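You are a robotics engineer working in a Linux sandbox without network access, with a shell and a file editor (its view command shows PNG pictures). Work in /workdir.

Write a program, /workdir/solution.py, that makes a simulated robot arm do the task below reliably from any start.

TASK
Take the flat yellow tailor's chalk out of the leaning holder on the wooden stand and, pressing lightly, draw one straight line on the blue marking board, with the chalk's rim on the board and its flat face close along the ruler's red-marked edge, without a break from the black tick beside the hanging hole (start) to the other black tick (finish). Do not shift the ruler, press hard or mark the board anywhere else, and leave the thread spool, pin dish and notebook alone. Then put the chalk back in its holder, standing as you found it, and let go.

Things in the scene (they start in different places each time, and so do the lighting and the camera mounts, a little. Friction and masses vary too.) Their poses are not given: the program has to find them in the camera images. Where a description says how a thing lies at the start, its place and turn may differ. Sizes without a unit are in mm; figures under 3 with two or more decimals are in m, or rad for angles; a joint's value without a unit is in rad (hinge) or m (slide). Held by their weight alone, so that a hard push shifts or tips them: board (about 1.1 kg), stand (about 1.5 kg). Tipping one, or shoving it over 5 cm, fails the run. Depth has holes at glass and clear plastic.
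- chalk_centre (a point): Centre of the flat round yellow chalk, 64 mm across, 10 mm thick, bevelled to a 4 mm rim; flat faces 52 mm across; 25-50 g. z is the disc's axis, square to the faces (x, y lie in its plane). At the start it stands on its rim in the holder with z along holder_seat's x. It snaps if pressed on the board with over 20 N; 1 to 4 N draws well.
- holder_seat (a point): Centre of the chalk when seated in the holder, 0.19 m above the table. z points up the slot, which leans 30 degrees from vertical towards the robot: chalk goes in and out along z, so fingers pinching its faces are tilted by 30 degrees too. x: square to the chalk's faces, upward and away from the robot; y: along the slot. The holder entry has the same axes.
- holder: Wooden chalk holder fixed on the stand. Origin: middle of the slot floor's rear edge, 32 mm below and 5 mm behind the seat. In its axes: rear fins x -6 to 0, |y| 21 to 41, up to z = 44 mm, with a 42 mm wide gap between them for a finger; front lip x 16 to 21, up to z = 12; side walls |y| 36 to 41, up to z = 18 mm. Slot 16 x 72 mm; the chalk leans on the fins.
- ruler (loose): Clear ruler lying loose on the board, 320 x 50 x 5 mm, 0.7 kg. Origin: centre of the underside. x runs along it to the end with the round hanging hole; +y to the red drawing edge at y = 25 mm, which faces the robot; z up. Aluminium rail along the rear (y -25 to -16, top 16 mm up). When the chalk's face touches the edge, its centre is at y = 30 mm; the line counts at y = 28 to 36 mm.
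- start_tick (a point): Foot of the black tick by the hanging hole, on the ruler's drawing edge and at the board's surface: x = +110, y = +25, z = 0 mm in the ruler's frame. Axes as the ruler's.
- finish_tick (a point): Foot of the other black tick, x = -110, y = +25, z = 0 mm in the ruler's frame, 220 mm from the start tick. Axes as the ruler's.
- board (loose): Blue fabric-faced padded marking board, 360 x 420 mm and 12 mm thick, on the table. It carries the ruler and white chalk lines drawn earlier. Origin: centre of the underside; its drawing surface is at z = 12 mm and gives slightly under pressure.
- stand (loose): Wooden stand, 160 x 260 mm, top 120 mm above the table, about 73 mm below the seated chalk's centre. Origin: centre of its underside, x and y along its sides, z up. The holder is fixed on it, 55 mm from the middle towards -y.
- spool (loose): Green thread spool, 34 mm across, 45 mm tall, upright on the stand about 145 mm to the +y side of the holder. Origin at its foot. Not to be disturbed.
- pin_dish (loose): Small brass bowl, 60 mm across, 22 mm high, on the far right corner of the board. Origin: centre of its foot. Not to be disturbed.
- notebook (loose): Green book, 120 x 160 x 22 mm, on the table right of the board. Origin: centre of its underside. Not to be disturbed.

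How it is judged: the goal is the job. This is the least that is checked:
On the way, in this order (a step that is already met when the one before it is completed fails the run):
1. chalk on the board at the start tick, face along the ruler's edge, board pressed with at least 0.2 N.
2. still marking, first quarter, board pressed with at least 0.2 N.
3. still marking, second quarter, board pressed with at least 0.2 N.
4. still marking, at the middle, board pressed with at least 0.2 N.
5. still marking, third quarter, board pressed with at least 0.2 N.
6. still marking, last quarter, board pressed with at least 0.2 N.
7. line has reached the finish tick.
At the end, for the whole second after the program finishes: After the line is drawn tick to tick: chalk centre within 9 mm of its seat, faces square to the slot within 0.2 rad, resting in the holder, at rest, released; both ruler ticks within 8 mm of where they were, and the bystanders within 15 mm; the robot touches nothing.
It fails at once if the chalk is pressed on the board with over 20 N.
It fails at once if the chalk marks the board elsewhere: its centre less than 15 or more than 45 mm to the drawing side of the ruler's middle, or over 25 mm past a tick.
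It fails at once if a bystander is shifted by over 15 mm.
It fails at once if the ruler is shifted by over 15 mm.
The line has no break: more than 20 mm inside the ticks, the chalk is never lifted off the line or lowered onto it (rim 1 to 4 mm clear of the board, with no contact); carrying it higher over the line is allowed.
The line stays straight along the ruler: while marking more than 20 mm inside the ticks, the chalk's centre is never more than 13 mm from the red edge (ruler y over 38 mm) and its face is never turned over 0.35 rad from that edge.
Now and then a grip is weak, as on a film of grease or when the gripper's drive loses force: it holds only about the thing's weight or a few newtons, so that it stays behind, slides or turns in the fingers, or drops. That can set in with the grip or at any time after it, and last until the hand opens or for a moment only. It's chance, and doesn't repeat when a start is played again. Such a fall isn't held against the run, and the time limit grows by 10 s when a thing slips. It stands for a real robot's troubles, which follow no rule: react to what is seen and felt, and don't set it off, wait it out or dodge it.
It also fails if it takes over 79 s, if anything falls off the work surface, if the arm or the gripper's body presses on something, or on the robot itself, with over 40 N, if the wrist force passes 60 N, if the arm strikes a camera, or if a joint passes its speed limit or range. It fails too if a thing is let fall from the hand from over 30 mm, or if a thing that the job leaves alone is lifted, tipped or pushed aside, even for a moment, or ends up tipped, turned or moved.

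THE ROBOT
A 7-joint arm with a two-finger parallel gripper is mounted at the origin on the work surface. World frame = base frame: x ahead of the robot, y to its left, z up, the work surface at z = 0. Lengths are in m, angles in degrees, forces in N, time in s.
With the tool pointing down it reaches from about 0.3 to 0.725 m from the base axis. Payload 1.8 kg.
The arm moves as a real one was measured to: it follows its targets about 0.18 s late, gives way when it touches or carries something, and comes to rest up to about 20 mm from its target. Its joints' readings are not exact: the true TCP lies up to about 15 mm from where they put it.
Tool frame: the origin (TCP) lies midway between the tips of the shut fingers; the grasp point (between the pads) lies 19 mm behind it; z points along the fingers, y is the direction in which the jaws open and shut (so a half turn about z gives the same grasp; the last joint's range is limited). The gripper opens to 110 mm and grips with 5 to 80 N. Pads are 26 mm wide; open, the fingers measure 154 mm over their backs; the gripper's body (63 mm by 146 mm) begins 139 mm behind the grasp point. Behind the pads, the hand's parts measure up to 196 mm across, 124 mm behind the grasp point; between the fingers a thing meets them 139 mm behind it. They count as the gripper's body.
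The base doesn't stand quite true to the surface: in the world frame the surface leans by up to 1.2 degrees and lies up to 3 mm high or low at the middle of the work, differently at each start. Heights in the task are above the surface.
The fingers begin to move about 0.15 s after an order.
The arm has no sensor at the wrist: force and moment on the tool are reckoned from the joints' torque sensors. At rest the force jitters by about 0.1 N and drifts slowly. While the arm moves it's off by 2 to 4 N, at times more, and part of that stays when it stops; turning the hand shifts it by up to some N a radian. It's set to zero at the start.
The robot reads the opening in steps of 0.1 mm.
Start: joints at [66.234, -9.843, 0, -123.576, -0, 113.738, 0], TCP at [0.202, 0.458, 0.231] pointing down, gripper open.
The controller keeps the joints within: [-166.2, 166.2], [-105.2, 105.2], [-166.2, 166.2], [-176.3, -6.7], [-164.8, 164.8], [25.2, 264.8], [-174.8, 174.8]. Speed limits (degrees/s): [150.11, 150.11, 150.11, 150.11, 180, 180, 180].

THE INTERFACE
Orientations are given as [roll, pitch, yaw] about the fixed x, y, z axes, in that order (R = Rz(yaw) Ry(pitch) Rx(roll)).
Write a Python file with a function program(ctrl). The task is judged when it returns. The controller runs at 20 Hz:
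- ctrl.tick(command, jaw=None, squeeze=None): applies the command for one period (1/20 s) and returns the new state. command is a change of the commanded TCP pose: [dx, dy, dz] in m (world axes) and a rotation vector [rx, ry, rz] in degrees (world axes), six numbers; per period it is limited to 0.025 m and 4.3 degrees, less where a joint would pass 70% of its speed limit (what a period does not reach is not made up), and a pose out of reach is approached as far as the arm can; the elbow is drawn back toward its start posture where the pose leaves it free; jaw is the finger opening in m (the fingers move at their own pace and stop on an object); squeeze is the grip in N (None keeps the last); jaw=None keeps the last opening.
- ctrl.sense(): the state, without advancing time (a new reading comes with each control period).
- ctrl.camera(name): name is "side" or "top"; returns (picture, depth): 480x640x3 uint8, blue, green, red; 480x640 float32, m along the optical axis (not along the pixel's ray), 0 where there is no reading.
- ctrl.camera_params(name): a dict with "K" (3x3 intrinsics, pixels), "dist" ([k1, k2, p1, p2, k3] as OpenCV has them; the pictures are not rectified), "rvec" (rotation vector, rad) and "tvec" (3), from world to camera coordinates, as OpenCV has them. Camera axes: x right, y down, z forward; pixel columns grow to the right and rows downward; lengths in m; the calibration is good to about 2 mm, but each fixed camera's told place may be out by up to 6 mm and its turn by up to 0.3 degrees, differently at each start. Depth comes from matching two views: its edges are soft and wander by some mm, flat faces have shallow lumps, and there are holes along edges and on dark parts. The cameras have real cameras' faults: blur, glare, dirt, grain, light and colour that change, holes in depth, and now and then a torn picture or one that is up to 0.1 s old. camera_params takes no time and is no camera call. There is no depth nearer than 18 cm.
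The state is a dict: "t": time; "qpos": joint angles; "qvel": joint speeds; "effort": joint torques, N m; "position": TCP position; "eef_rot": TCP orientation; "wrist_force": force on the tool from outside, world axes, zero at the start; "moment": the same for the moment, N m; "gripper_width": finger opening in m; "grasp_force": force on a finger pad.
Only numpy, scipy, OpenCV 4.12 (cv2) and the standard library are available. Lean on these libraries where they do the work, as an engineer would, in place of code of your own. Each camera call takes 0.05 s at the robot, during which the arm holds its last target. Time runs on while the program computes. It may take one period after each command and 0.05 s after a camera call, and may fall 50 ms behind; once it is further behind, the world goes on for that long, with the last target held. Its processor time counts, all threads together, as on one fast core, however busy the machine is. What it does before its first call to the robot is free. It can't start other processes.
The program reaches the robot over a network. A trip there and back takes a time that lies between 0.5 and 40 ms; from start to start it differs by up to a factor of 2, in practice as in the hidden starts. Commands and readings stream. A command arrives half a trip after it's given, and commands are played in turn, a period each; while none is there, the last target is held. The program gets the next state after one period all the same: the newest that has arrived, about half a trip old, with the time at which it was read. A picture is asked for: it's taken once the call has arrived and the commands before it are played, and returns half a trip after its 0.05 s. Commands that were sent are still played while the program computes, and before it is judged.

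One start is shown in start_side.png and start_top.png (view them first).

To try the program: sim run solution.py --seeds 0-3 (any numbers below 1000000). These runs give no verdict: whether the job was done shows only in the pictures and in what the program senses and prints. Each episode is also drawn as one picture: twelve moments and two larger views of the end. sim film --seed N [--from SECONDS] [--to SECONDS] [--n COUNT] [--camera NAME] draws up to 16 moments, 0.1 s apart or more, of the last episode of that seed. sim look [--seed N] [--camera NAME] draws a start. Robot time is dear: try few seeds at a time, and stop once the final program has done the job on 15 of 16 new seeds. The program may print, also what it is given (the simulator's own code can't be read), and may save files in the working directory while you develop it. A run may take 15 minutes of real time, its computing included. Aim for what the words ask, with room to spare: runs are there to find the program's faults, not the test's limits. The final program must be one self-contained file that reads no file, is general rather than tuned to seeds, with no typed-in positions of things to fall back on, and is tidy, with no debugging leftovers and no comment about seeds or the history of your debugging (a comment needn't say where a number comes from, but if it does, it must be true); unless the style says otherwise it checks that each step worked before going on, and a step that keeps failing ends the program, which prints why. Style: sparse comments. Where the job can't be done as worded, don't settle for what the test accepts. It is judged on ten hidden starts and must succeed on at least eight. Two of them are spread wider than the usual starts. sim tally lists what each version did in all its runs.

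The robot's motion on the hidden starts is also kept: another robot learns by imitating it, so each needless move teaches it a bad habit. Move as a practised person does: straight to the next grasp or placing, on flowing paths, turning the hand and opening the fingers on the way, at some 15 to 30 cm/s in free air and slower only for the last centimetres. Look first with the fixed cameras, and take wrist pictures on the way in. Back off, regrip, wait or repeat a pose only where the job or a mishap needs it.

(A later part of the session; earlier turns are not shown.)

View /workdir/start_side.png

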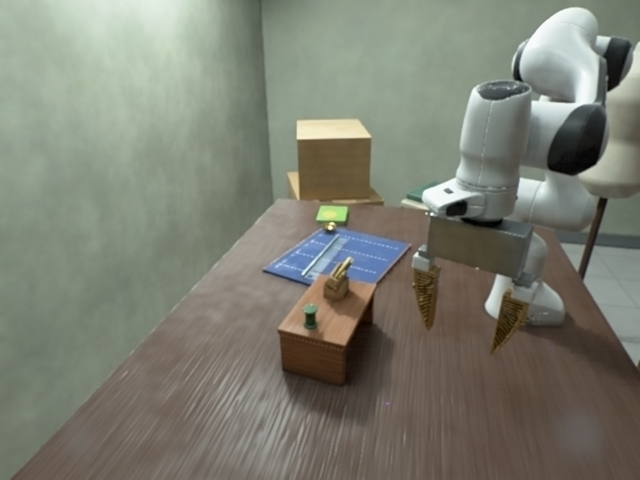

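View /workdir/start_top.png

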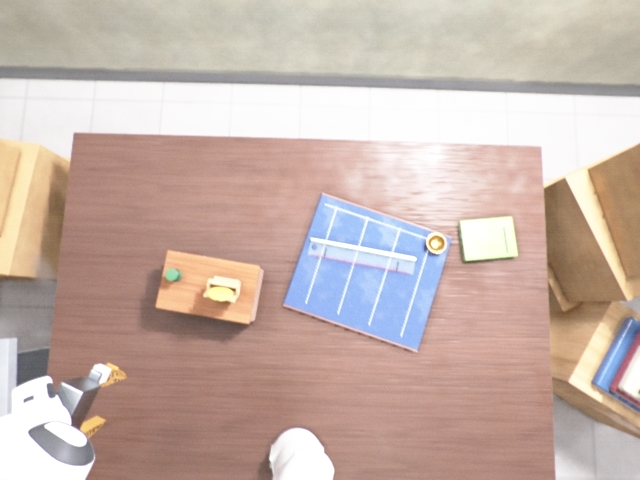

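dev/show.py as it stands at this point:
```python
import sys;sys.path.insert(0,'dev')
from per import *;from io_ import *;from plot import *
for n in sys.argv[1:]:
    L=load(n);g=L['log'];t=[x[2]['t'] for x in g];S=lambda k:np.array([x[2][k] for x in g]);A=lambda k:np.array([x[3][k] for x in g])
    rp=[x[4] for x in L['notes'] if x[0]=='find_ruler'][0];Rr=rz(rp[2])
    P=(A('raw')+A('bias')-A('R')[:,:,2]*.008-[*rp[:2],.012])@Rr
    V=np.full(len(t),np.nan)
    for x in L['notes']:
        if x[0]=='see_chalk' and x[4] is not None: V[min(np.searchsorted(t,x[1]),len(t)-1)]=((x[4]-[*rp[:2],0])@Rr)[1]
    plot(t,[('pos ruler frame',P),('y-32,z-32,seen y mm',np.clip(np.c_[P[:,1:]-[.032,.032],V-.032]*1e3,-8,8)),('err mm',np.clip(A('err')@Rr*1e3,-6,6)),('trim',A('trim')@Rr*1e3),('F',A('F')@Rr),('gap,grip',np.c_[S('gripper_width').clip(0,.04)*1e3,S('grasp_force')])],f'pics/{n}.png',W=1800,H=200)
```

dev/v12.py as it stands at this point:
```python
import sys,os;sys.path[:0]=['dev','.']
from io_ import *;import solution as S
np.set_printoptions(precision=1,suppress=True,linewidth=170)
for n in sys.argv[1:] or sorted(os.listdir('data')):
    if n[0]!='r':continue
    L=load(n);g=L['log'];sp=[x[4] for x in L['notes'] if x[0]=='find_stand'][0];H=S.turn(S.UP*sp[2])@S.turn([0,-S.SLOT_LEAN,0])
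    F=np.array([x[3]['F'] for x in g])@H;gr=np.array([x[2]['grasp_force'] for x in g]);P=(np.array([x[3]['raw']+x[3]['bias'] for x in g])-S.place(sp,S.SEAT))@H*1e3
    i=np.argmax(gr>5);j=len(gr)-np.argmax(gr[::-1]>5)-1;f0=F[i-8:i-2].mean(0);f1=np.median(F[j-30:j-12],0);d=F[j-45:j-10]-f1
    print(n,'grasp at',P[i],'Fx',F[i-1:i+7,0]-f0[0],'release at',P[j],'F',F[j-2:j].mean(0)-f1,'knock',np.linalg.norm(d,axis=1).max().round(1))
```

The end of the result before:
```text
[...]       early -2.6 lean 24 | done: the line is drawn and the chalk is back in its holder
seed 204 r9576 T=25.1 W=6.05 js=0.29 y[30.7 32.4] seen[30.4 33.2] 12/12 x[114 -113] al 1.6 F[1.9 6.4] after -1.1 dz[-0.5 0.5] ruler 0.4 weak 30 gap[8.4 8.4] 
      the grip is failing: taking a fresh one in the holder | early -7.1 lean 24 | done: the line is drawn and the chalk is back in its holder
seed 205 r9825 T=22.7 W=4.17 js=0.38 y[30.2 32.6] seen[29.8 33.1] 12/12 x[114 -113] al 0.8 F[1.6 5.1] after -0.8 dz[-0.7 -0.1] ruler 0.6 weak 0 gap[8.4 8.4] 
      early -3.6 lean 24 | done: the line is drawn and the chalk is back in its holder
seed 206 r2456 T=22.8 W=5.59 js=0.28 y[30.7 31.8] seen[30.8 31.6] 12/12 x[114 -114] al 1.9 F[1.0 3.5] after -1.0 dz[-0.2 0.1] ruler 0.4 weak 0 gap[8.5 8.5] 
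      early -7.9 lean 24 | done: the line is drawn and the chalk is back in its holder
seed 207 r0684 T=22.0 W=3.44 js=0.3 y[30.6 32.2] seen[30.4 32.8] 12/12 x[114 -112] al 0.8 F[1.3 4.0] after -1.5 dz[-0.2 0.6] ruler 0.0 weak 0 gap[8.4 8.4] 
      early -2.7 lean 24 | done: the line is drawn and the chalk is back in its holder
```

```bash
cd /workdir && cp dev/o.txt dev/o200.txt; sim run dev/t.py --seeds 208-215 > dev/o.txt; python3 dev/summ.py dev/o.txt; tail -5 dev/o.txt | cut -c1-300
```

```bash
cd /workdir && sed -n 360,525p solution.py
```

```text
seed 208 r2047 T=22.6 W=5.3 js=0.24 y[30.8 32.4] seen[30.4 32.6] 12/12 x[114 -115] al 2.8 F[0.5 4.7] after -2.0 dz[-0.5 0.7] ruler 0.4 weak 0 gap[8.3 8.3] 
      early -6.4 lean 24 | done: the line is drawn and the chalk is back in its holder
seed 209 r7016 T=22.9 W=4.61 js=0.3 y[30.8 32.1] seen[29.8 34.8] 12/12 x[112 -116] al 4.2 F[1.8 4.3] after -2.2 dz[-0.4 0.1] ruler 0.3 weak 41 gap[8.5 9.3] 
      early -12.5 lean 24 | done: the line is drawn and the chalk is back in its holder
seed 210 r0157 T=22.8 W=4.89 js=0.27 y[30.4 32.6] seen[29.4 32.9] 10/12 x[113 -109] al -2.1 F[2.0 4.3] after -1.0 dz[-0.2 0.4] ruler 0.4 weak 0 gap[8.4 8.4] 
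      early -6.2 lean 24 | done: the line is drawn and the chalk is back in its holder
seed 211 r8174 T=22.3 W=3.83 js=0.22 y[30.6 32.1] seen[30.4 32.4] 12/12 x[113 -114] al 2.6 F[1.7 3.9] after -1.3 dz[-0.5 -0.1] ruler 0.4 weak 0 gap[8.3 8.3] 
      early -3.7 lean 24 | done: the line is drawn and the chalk is back in its holder
seed 212 r0418 T=22.9 W=4.69 js=0.26 y[30.4 32.4] seen[30.3 32.8] 12/12 x[114 -114] al 1.1 F[1.7 4.1] after -0.6 dz[-0.1 1.3] ruler 0.4 weak 0 gap[8.4 8.4] 
      early -5.7 lean 24 | done: the line is drawn and the chalk is back in its holder
seed 213 r1166 T=22.5 W=4.36 js=0.28 y[31.0 32.1] seen[30.6 32.8] 12/12 x[114 -117] al 3.9 F[1.1 3.7] after -1.5 dz[-0.2 1.3] ruler 0.7 weak 0 gap[8.4 8.4] 
      early -2.4 lean 24 | done: the line is drawn and the chalk is back in its holder
seed 214 r8232 T=22.2 W=4.16 js=0.25 y[30.1 31.9] seen[30.7 31.9] 11/12 x[114 -113] al 1.4 F[1.3 4.7] after -1.4 dz[-0.3 -0.0] ruler 0.8 weak 0 gap[8.4 8.4] 
      early -5.2 lean 24 | done: the line is drawn and the chalk is back in its holder
seed 215 r2535 T=22.6 W=4.09 js=0.21 y[30.7 32.4] seen[30.4 33.7] 12/12 x[114 -111] al -0.8 F[1.6 4.0] after -1.1 dz[-0.4 -0.1] ruler 0.3 weak 0 gap[8.4 8.5] 
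      early -5.6 lean 24 | done: the line is drawn and the chalk is back in its holder
seed 212 drawn, picture: /workdir/pics/film_136_212.png
seed 213 drawn, picture: /workdir/pics/film_136_213.png
seed 214 drawn, picture: /workdir/pics/film_136_214.png
seed 215 drawn, picture: /workdir/pics/film_136_215.png
8 run
```

```text
    face = cam.silhouette([DISC * [0.65, 0, 0.65] @ R.T + seat + 0.005 * R[:, 1]], win) > 0.5
    off = (cam.cloud(depth, win)[face] - seat) @ R[:, 1] - 0.005
    off = off[off < 0.03]  # neither holes nor the hand
    return len(off) > 10 and np.percentile(off, 10) > -0.008 and np.median(off) < 0.011


# ---------------------------------------------------------------- motion

# The arm's links (a, d, alpha), joint friction in N m, and stiffness at the flange and in the joints.
LINKS = ((0, 0.333, 0), (0, 0, -90), (0, 0.316, 90), (0.0825, 0, 90),
         (-0.0825, 0.384, -90), (0, 0, 90), (0.088, 0, 90))
FLANGE_LENGTH, TOOL_LENGTH = 0.107, 0.3483
FRICTION = np.array([1.08, 1.18, 0.79, 0.96, 0.93, 0.56, 0.52])
FLANGE_STIFFNESS = np.diag([400, 400, 400, 15, 15, 15])
JOINT_STIFFNESS = np.diag([40, 30, 50, 25, 35, 25, 10])
ACCELERATION, BRAKING = 0.6, 0.3


def jacobians(q):
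    """Jacobians of the flange and of the TCP in world axes."""
    R, p, axes, origins = np.eye(3), np.zeros(3), [], []
    for (a, d, alpha), angle in zip(LINKS, q):
        R = R @ turn([np.radians(alpha), 0, 0])
        p = p + R @ [a, 0, d]
        R = R @ turn(UP * angle)
        axes.append(R[:, 2])
        origins.append(p)
    return [np.c_[np.cross(axes, p + length * R[:, 2] - origins), axes].T
            for length in (FLANGE_LENGTH, TOOL_LENGTH)]


def stretch(p, R):
    """Distance from the shoulder to the wrist centre for a TCP pose."""
    arm = p - TOOL_LENGTH * R[:, 2] - LINKS[0][1] * UP
    return norm(arm - LINKS[6][0] * unit(arm - (arm @ R[:, 2]) * R[:, 2]))


class Arm:
    """Makes the TCP follow a goal. raw is the TCP's reading, raw + bias where the cameras put it."""

    def __init__(self, ctrl, to_table):
        self.ctrl, self.to_table = ctrl, to_table
        self.history = deque(maxlen=40)
        self.grips = deque(maxlen=5)
        self.holding, self.closed_gap = False, 0.0
        self._read(ctrl.sense())
        self.ref, self.cmd, self.model = (self.raw.copy() for _ in range(3))
        self.bias, self.model_speed, self.err, self.trim = (np.zeros(3) for _ in range(4))
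        self.speed, self.lead, self.elbow_speed = np.zeros(6), np.zeros(6), np.zeros(7)
        self.ref_R = self.cmd_R = self.R
        self.sent = deque([(self.t, self.ref)], maxlen=8)

    @property
    def p(self):
        return self.raw + self.bias

    @property
    def goal(self):
        return self.ref + self.bias

    def _read(self, state):
        R, t = self.to_table
        self.t, self.gap = state["t"], state["gripper_width"]
        self.q, self.qvel = np.radians(state["qpos"]), np.radians(state["qvel"])
        self.raw = R @ state["position"] + t
        self.R = R @ Rotation.from_euler("xyz", state["eef_rot"], degrees=True).as_matrix()
        self.F = R @ state["wrist_force"]
        self.grips.append(state["grasp_force"])
        self.history.append((self.t, self.raw, self.F))

    def raw_at(self, t):
        times, raws, _ = zip(*self.history)
        return np.array([np.interp(t, times, axis) for axis in np.transpose(raws)])

    def mean_force(self, n):
        return np.mean([force for _, _, force in list(self.history)[-n:]], 0)

    def _follow_model(self, since):
        """Where a frictionless arm with the same lag would be by now."""
        times, refs = zip(*self.sent)
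        n = max(round((self.t - since) / 0.0125), 1)
        h = (self.t - since) / n
        for i in range(n):
            u = np.array([np.interp(since + i * h - 0.11, times, axis) for axis in np.transpose(refs)])
            self.model_speed = self.model_speed + h * (110 * (u - self.model) - 15 * self.model_speed)
            self.model = self.model + h * self.model_speed

    def _lead(self, velocity, push):
        """Pose offset whose spring torque overcomes the moving joints' friction and exerts the push."""
        to_world = np.kron(np.eye(2), self.to_table[0].T)
        flange, J = jacobians(self.q)
        inverse = np.linalg.pinv(J)
        self.elbow_speed = self.elbow_speed + 0.3 * (self.qvel - inverse @ J @ self.qvel - self.elbow_speed)
        wanted = inverse @ to_world @ velocity + self.elbow_speed
        # In contact the friction has to be switched over at once, or the force dips as a joint reverses.
        switch = 0.001 if any(push) else 0.005
        torque = 0.95 * FRICTION * np.tanh(wanted / switch) + J.T @ to_world[:, :3] @ push
        return to_world.T @ J @ np.linalg.solve(flange.T @ FLANGE_STIFFNESS @ flange + JOINT_STIFFNESS, torque)

    def step(self, p=None, R=None, servo=(1, 1, 1), push=(0, 0, 0), jaw=None):
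        """One period towards the goal. Axes with servo 0 are left to give way."""
        R = self.ref_R if R is None else R
        ref = self.ref if p is None else p - self.bias
        dt = np.clip(self.t - self.sent[-1][0], DT, 3 * DT)
        self.speed = self.speed + 0.4 * (np.r_[ref - self.ref, rotvec_of(R @ self.ref_R.T)] / dt - self.speed)
        self.ref, self.ref_R = ref, R

        err = self.model - self.raw
        gain = np.array(servo) / (1 + (norm(self.model_speed) / 0.1) ** 2)
        self.trim = np.clip(self.trim + 2.5 * dt * gain * err, -0.012, 0.012)
        lead = self._lead(self.speed + np.r_[1.5 * gain * err, 0, 0, 0], push)
        self.lead = self.lead + 0.8 * (lead - self.lead)
        change = ref + self.trim + self.lead[:3] + gain * (0.3 * err + 0.045 * (err - self.err) / dt) - self.cmd
        change *= min(1, 0.024 / max(norm(change), 1e-9))
        spin = rotvec_of(turn(self.lead[3:]) @ R @ self.cmd_R.T)
        spin *= min(1, 0.07 / max(norm(spin), 1e-9))
        self.cmd, self.cmd_R, self.err = self.cmd + change, turn(spin) @ self.cmd_R, err

        since, back = self.t, self.to_table[0].T
        self.sent.append((since, ref))
        self._read(self.ctrl.tick(np.r_[back @ change, np.degrees(back @ spin)], jaw=jaw, squeeze=SQUEEZE))
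        self._follow_model(since)
        if self.holding and self.gap < 0.003:
            self.holding = False
            raise Dropped

    def look(self, name):
        """A picture and the TCP reading at the time it was taken."""
        since = self.t
        frame = self.ctrl.camera(name)
        self._read(self.ctrl.sense())
        self._follow_model(since)
        return frame, self.raw_at(self.t - 0.07)

    def move(self, points, R=None, speed=0.28, slow=(0, 0), straight=(0, 0), end_speed=0.01, jaw=None, stop=None):
        """Glide through the points with rounded corners; True if stop() ended it early.

        slow: lengths at the start and end taken gently; straight: those in which the hand does not turn.
        """
        points = np.vstack([self.goal, points])
        knots = np.r_[0, np.cumsum(np.linalg.norm(np.diff(points, axis=0), axis=1))]
        length = max(knots[-1], 1e-6)
        arc = np.linspace(0, length, int(length / 0.001) + 3)
        path = np.pad([np.interp(arc, knots, axis) for axis in points.T], ((0, 0), (50, 50)),
                      "reflect", reflect_type="odd")
        path = uniform_filter1d(uniform_filter1d(path, 41), 41)[:, 50:-50]
        R0 = self.ref_R
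        spin = np.zeros(3) if R is None else rotvec_of(R @ R0.T)
        if sum(straight) > 0.6 * length:
            straight = (0.2 * length, 0.2 * length)
        turning = length - sum(straight)
        speed = min(speed, 0.7 * turning / max(norm(spin), 1e-6))

        ds, left = arc[1], length - arc
        bend = np.linalg.norm(np.gradient(np.gradient(path, ds, axis=1), ds, axis=1), axis=0)
        top = np.minimum(speed, np.sqrt(0.6 / np.maximum(bend, 1e-6)))
        top[arc < slow[0]] = np.minimum(top, 0.08)[arc < slow[0]]
        top[left < slow[1]] = np.minimum(top, np.minimum(0.06, end_speed + 4 * left))[left < slow[1]]
        top[-1] = end_speed
        top = np.sqrt(np.minimum.accumulate((top ** 2 + 2 * BRAKING * arc)[::-1])[::-1] - 2 * BRAKING * arc)
        s = v = 0.0
        while s < length:
            v = min(v + ACCELERATION * DT * (0.5 if s < slow[0] else 1), np.interp(s, arc, top))
            if length - s < slow[1]:
                astray = norm(np.cross(self.err, unit(path[:, -1] - path[:, -2])))
                v = min(v, 0.06 / (1 + (astray / 0.004) ** 4) + 0.01)
```

```bash
cd /workdir && python3 dev/show.py r7016; python3 dev/v12.py r3774 r8053 r2122 r4786 r9576 r9825 r2456 r0684 r2047 r7016 r0157 r8174 r0418 r1166 r8232 r2535; cat dev/summ.py
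```

View /workdir/pics/r7016.png

View /workdir/pics/film_136_209.png

```text
r3774 grasp at [ 1.8  0.4 -8.4] Fx [ 0.4  4.4  1.3  0.1  0.3  0.3 -0.1  0.7] release at [ 3.1  0.7 -8.6] F [ 0.8 -0.3  3.3] knock 2.3
r8053 grasp at [ 2.8 -0.  -8.6] Fx [-0.5 -0.6 -0.8 -0.7 -1.  -0.8 -1.1 -1.1] release at [ 4.7  1.7 -8.6] F [-1.6 -0.7  3.6] knock 2.5
r2122 grasp at [ 3.5 -0.1 -8.3] Fx [-0.4 -0.6 -0.7 -0.5 -0.6 -0.5 -0.5 -0.9] release at [ 4.   1.3 -8.4] F [-1.3  0.1  4.5] knock 2.4
r4786 grasp at [ 2.7  0.5 -7.6] Fx [-0.2  1.4  1.1 -0.2  0.2  0.1  0.9  0.8] release at [ 3.7  0.8 -8.1] F [-0.2 -0.7  3.4] knock 1.5
r9576 grasp at [ 2.1  0.5 -7.6] Fx [-0.3  2.   0.1 -0.9 -1.   0.1  0.5 -0.1] release at [ 3.3  1.  -9.3] F [-0.9 -0.8  2.5] knock 2.7
r9825 grasp at [ 1.2 -0.2 -7.9] Fx [ 0.1 -0.5 -0.2 -0.4 -0.3 -0.5 -1.  -0.6] release at [ 3.9  1.  -8.1] F [-1.1 -0.8  3. ] knock 2.2
r2456 grasp at [ 2.9  0.2 -8.5] Fx [-0.2 -0.1 -0.1 -0.1  0.1 -0.  -0.2 -0.1] release at [ 4.   0.9 -8.7] F [-1.7 -1.   5.5] knock 2.1
r0684 grasp at [ 1.9  0.3 -8.1] Fx [ 0.5  5.1  0.6 -0.4 -0.  -0.2  0.6 -0.1] release at [ 3.3  0.5 -8.2] F [-0.6 -0.2  2.1] knock 2.2
r2047 grasp at [ 2.8  0.1 -8.3] Fx [-0.4 -0.6 -0.7 -0.4 -0.4 -0.4 -0.7 -0.3] release at [ 3.3  0.4 -8.7] F [ 0.2 -0.8  2.1] knock 2.0
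r7016 grasp at [ 2.6  0.1 -8.5] Fx [0.4 0.  0.  0.1 0.2 0.3 0.3 0.5] release at [  3.3   0.3 -12.7] F [-1.7 -0.6  2.6] knock 1.8
r0157 grasp at [ 3.4  0.1 -8.3] Fx [-0.3 -0.7 -0.8 -0.7 -0.5 -0.4 -0.3 -0.1] release at [ 3.9 -0.6 -8.5] F [-1.1 -0.   3.9] knock 3.1
r8174 grasp at [ 1.7 -0.1 -8.2] Fx [-0.1  0.1  1.1 -0.6 -0.5 -0.6 -0.2 -0.9] release at [ 3.3  1.  -8.6] F [-1.1 -1.4  4.1] knock 2.6
r0418 grasp at [ 2.7  0.4 -8.1] Fx [-0.4 -0.5 -0.3 -0.2 -0.3  0.  -0.1 -0.1] release at [ 3.1  0.6 -8.2] F [-1.1 -1.2  3.4] knock 2.0
r1166 grasp at [ 3.   0.3 -8. ] Fx [ 0.2  3.4  0.4  0.2 -0.3  0.1 -0.1  0.1] release at [ 4.3  0.1 -8.3] F [-0.9 -0.3  3.3] knock 2.8
r8232 grasp at [ 2.9  0.3 -7.9] Fx [-0.2  4.4 -0.7 -1.8 -1.2 -1.8 -1.2  0.2] release at [ 4.2  0.7 -8.3] F [-0.1 -1.6  3.7] knock 3.1
r2535 grasp at [ 2.6  0.4 -8. ] Fx [-0.3  2.1  0.1 -0.6 -0.2 -0.6  1.   0.1] release at [ 3.9  1.1 -8.4] F [-0.5 -0.3  4.6] knock 2.9
import sys,re;sys.path.insert(0,'dev')
from per import *;from io_ import *
import importlib.util
sys.path.insert(0,'.');import solution as S
txt=open(sys.argv[1]).read()
for blk in re.split(r'(?m)^(?=seed \d+:)',txt)[1:]:
    m=re.search(r'LOG (r\d+) (T=\S+)',blk)
    if not m: print(blk);continue
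    L=load(m[1]);g=L['log'];t=np.array([x[2]['t'] for x in g]);A=lambda k:np.array([x[3][k] for x in g]);N=L['notes']
    said=[l.strip() for l in blk.split('printed:')[1].splitlines() if l.startswith('    ') and 'LOG' not in l]
    head=blk.splitlines()[0];head=head if 'ran' not in head else head.split(':')[0]
    out=f"{head} {m[1]} {m[2]} W={re.search(r'wrist_N.: ([0-9.]+)',blk)[1]} js={re.search(r'joint_speed.: ([0-9.]+)',blk)[1]}"
    try:
        rp=[x[4] for x in N if x[0]=='find_ruler'][0];sp=[x[4] for x in N if x[0]=='find_stand'][0]
        t0=[x[1] for x in N if x[0]=='draw'][0];t1=[x[1] for x in N if x[0]=='put_back' and x[1]>t0][0]
        k=(t>t0+.2)&(t<t1);P=S.local(rp,A('raw')+A('bias')-A('R')[:,:,2]*.008)*1e3
        sc=[x[4] for x in N if x[0]=='see_chalk' and t0<=x[1]<t1];V=S.local(rp,np.array([x for x in sc if x is not None]))*1e3
        F=A('F')[:,2];f0=np.median(F[(t>t0-1)&(t<t0-.2)]);Fs=np.convolve(F,np.ones(3)/3,'same')-f0;f1=np.mean(F[(t>t1+.35)&(t<t1+.8)])-f0
        al=[((x[4]-x[3][0])@rz(rp[2]))[0]*1e3 for x in N if x[0]=='see_chalk' and t0<=x[1]<t1 and x[4] is not None]
        out+=' y[%.1f %.1f] seen[%.1f %.1f] %d/%d x[%.0f %.0f] al %.1f F[%.1f %.1f] after %.1f dz[%.1f %.1f]'%(P[k,1].min(),P[k,1].max(),V[:,1].min(),V[:,1].max(),len(V),len(sc),P[k,0].max(),P[k,0].min(),np.median(al[-4:]),Fs[k].min(),Fs[k].max(),f1,P[k,2].min()-44,P[k,2].max()-44)
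        pass
        cam=S.Camera(L['top_p']);S.level(cam,S.merge([p[1] for p in L['pics'][:4]])[1]);im,de=S.merge(L['end']['top'])
        r2=S.find_ruler(cam,im,de);out+=' ruler %.1f'%(1e3*np.linalg.norm(S.place(r2,[[.11,.025,0],[-.11,.025,0]])-S.place(rp,[[.11,.025,0],[-.11,.025,0]]),axis=1).max())
    except Exception as e: out+=' ?'+repr(e)[:40]
    GR=np.array([x[2]['grasp_force'] for x in g]);GR[:-1]=np.where(np.r_[[0]*1,A('holding')[:-2]]>0,GR[:-1],30);gr=GR[(A('holding')>0)];gp=A('gap')[(GR>25)&(A('gap')<.012)&(A('holding')>0)]
    if len(gr) and len(gp):out+=' weak %d gap[%.1f %.1f]'%((gr<25).sum(),gp.min()*1e3,gp.max()*1e3)
    print(out,'\n     ',' | '.join(said))
```

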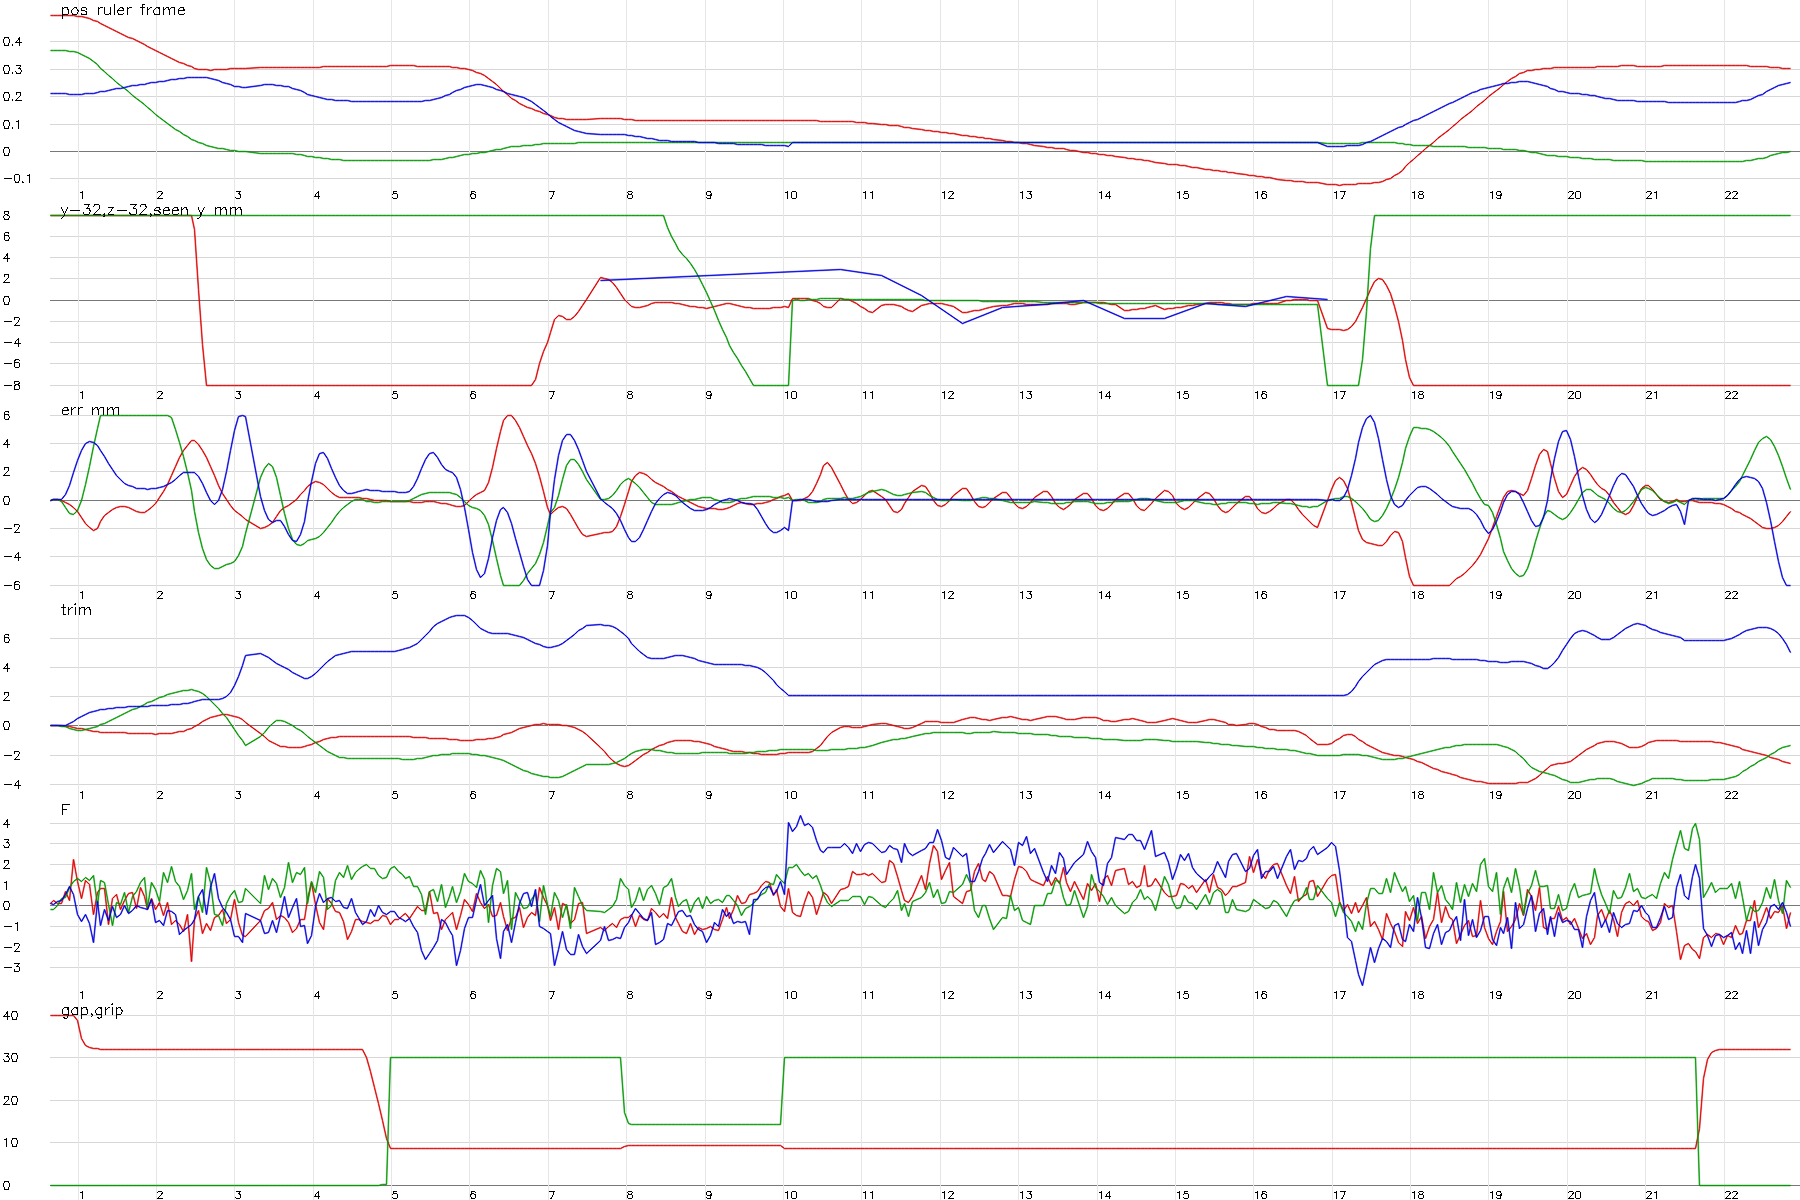

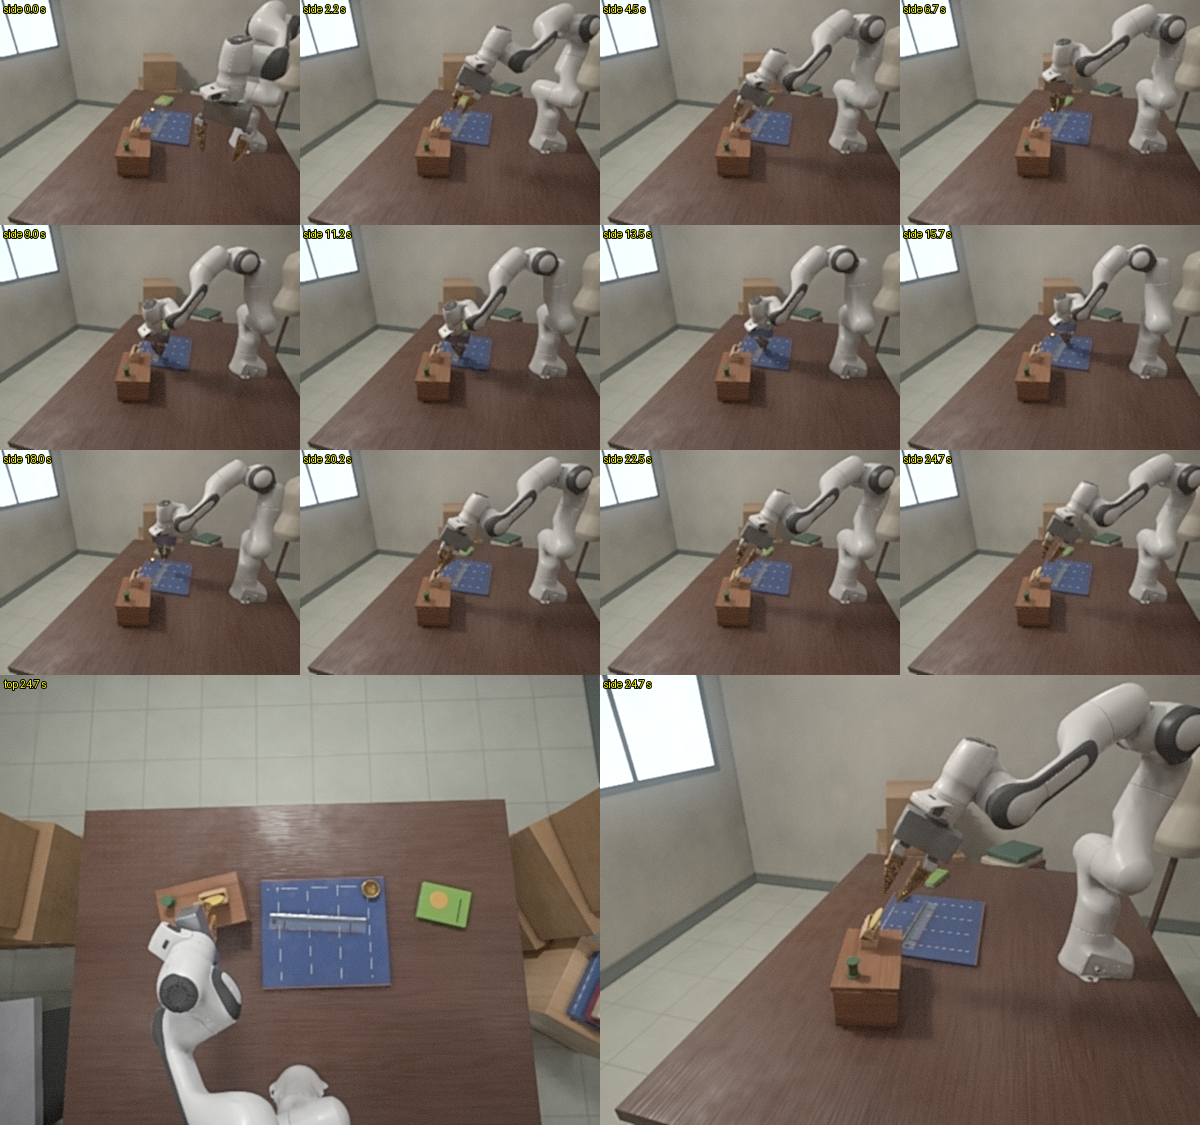

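```bash
cd /workdir && sim run solution.py --seeds 300-301; sim tally | tail -15; python3 -m pyflakes solution.py 2>&1 | head; grep -n -i -E "seed|debug|open\(" solution.py; head -c $(wc -c < solution.py) dev/t.py | cmp - solution.py && echo same-code
```

```text
seed 300: ran (23.95 s, 0.13 s of it while the program computed)
  peaks (forces smoothed over 0.04 s; joint_speed as a share of its limit): {'wrist_N': 4.15, 'joint_speed': 0.27}
  printed:
    done: the line is drawn and the chalk is back in its holder
seed 301: ran (23.92 s)
  peaks (forces smoothed over 0.04 s; joint_speed as a share of its limit): {'wrist_N': 4.44, 'joint_speed': 0.37}
  printed:
    done: the line is drawn and the chalk is back in its holder
seed 300 drawn, picture: /workdir/pics/film_138_300.png
seed 301 drawn, picture: /workdir/pics/film_138_301.png
2 run
versions 1-5: 20 runs
version 6, dev/e2.py: 2 runs, on seeds 0-1; peak wrist force 4 N, highest fall 0 mm, largest shift of a thing to be left alone 16 mm
version 7, dev/t.py: 12 runs, on seeds 0-11; peak wrist force 12 N, highest fall 0 mm, largest shift of a thing to be left alone 2 mm
version 8, dev/grab.py: 36 runs, on seeds 11-46; peak wrist force 0 N, highest fall 0 mm, largest shift of a thing to be left alone 0 mm
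version 9, dev/t.py: 8 runs, on seeds 8,11,15-16,18,23-24,31; peak wrist force 7 N, highest fall 0 mm, largest shift of a thing to be left alone 2 mm
version 10, dev/t2.py: 8 runs, on seeds 0,2,5,11,15,18,23,31; peak wrist force 6 N, highest fall 0 mm, largest shift of a thing to be left alone 3 mm
version 11, dev/t2.py: 8 runs, on seeds 0-7; peak wrist force 5 N, highest fall 7 mm, largest shift of a thing to be left alone 0 mm
version 12, dev/t2.py: 6 runs, on seeds 0-1,3-4,6-7; peak wrist force 19 N, highest fall 154 mm, largest shift of a thing to be left alone 8 mm
version 13, dev/t.py: 16 runs, on seeds 100-115; peak wrist force 6 N, highest fall 0 mm, largest shift of a thing to be left alone 0 mm
version 14, dev/t2.py: 1 runs, on seeds 12; peak wrist force 2 N, highest fall 0 mm, largest shift of a thing to be left alone 0 mm
version 15, dev/t2.py: 3 runs, on seeds 1-2,5; peak wrist force 9 N, highest fall 0 mm, largest shift of a thing to be left alone 0 mm
version 16, dev/t.py: 16 runs, on seeds 200-215; peak wrist force 6 N, highest fall 0 mm, largest shift of a thing to be left alone 0 mm
version 17, solution.py as it stands: 2 runs, on seeds 300-301; peak wrist force 4 N, highest fall 0 mm, largest shift of a thing to be left alone 0 mm
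same-code
```

View /workdir/pics/film_138_300.png

```bash
cd /workdir && python3 -c "
import cv2,numpy as np
fs=['pics/film_135_%d.png'%s for s in range(200,208)]+['pics/film_136_%d.png'%s for s in range(208,216)]
import glob
fs=[sorted(glob.glob('pics/film_*_%d.png'%s))[-1] for s in range(200,216)]
t=[cv2.resize(cv2.imread(f)[800:1020,100:520],None,fx=1.1,fy=1.1) for f in fs]
cv2.imwrite('pics/ends.png',np.vstack([np.hstack(t[i:i+4]) for i in range(0,16,4)]))"
```

View /workdir/pics/ends.png

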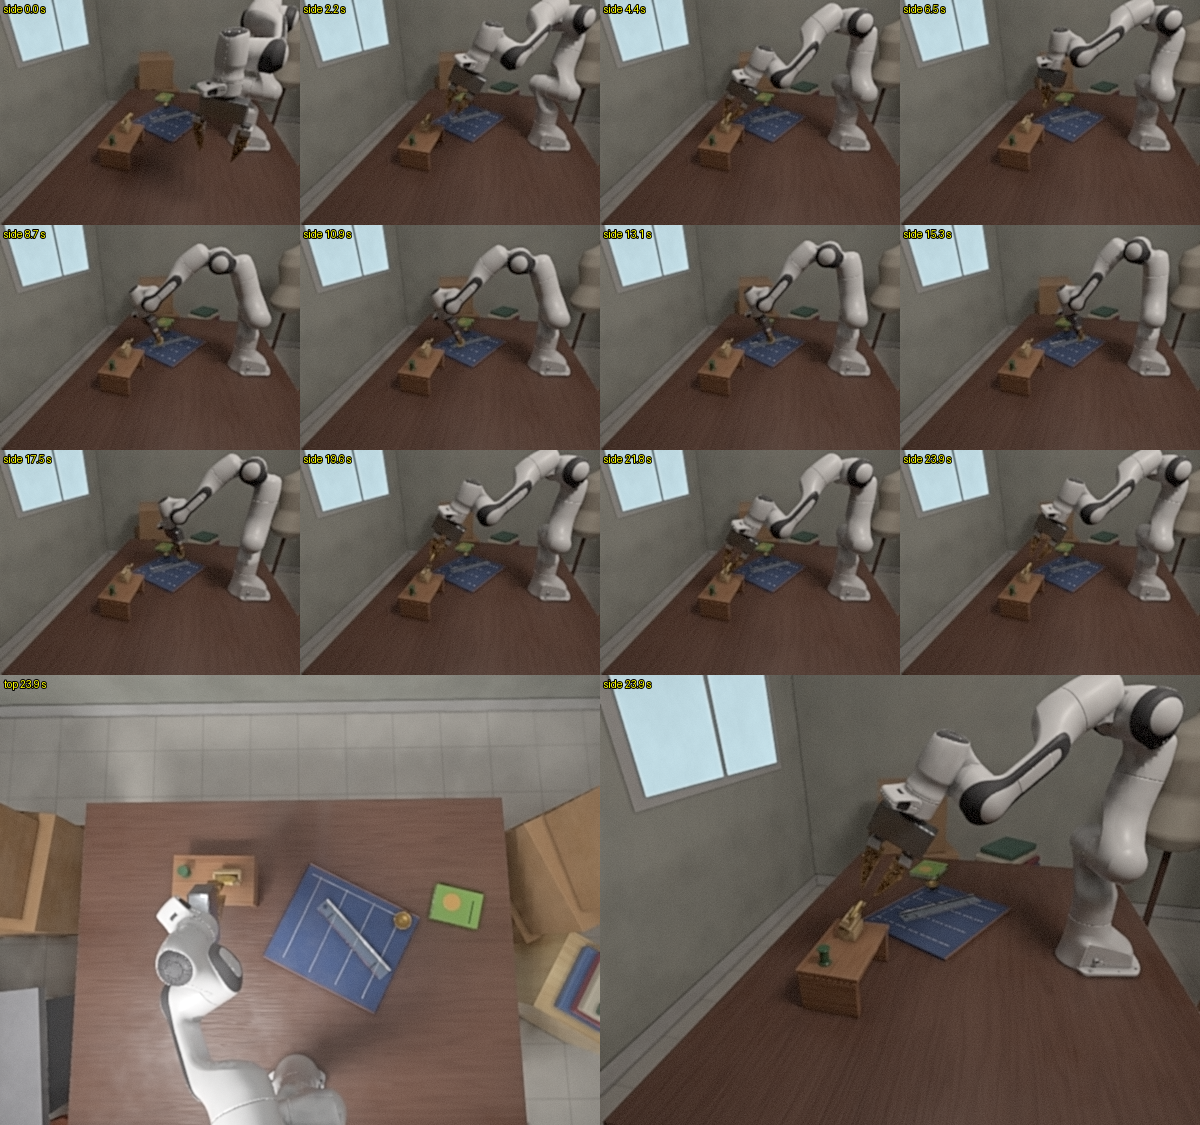

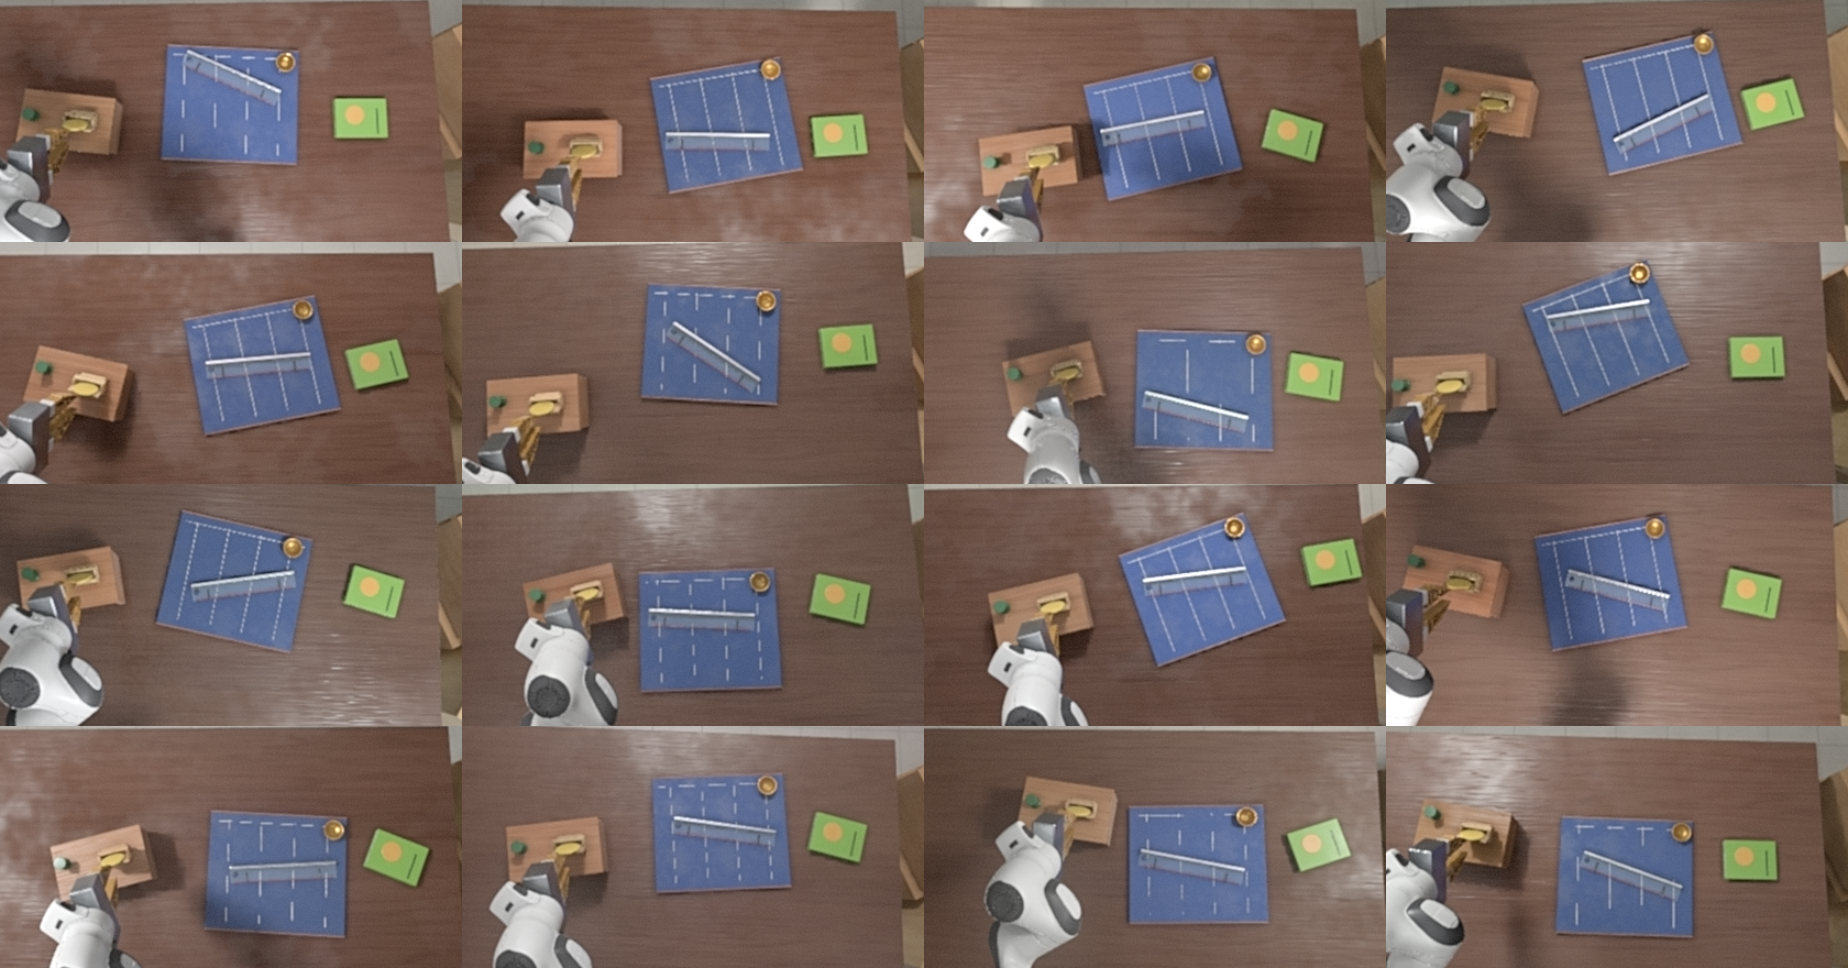

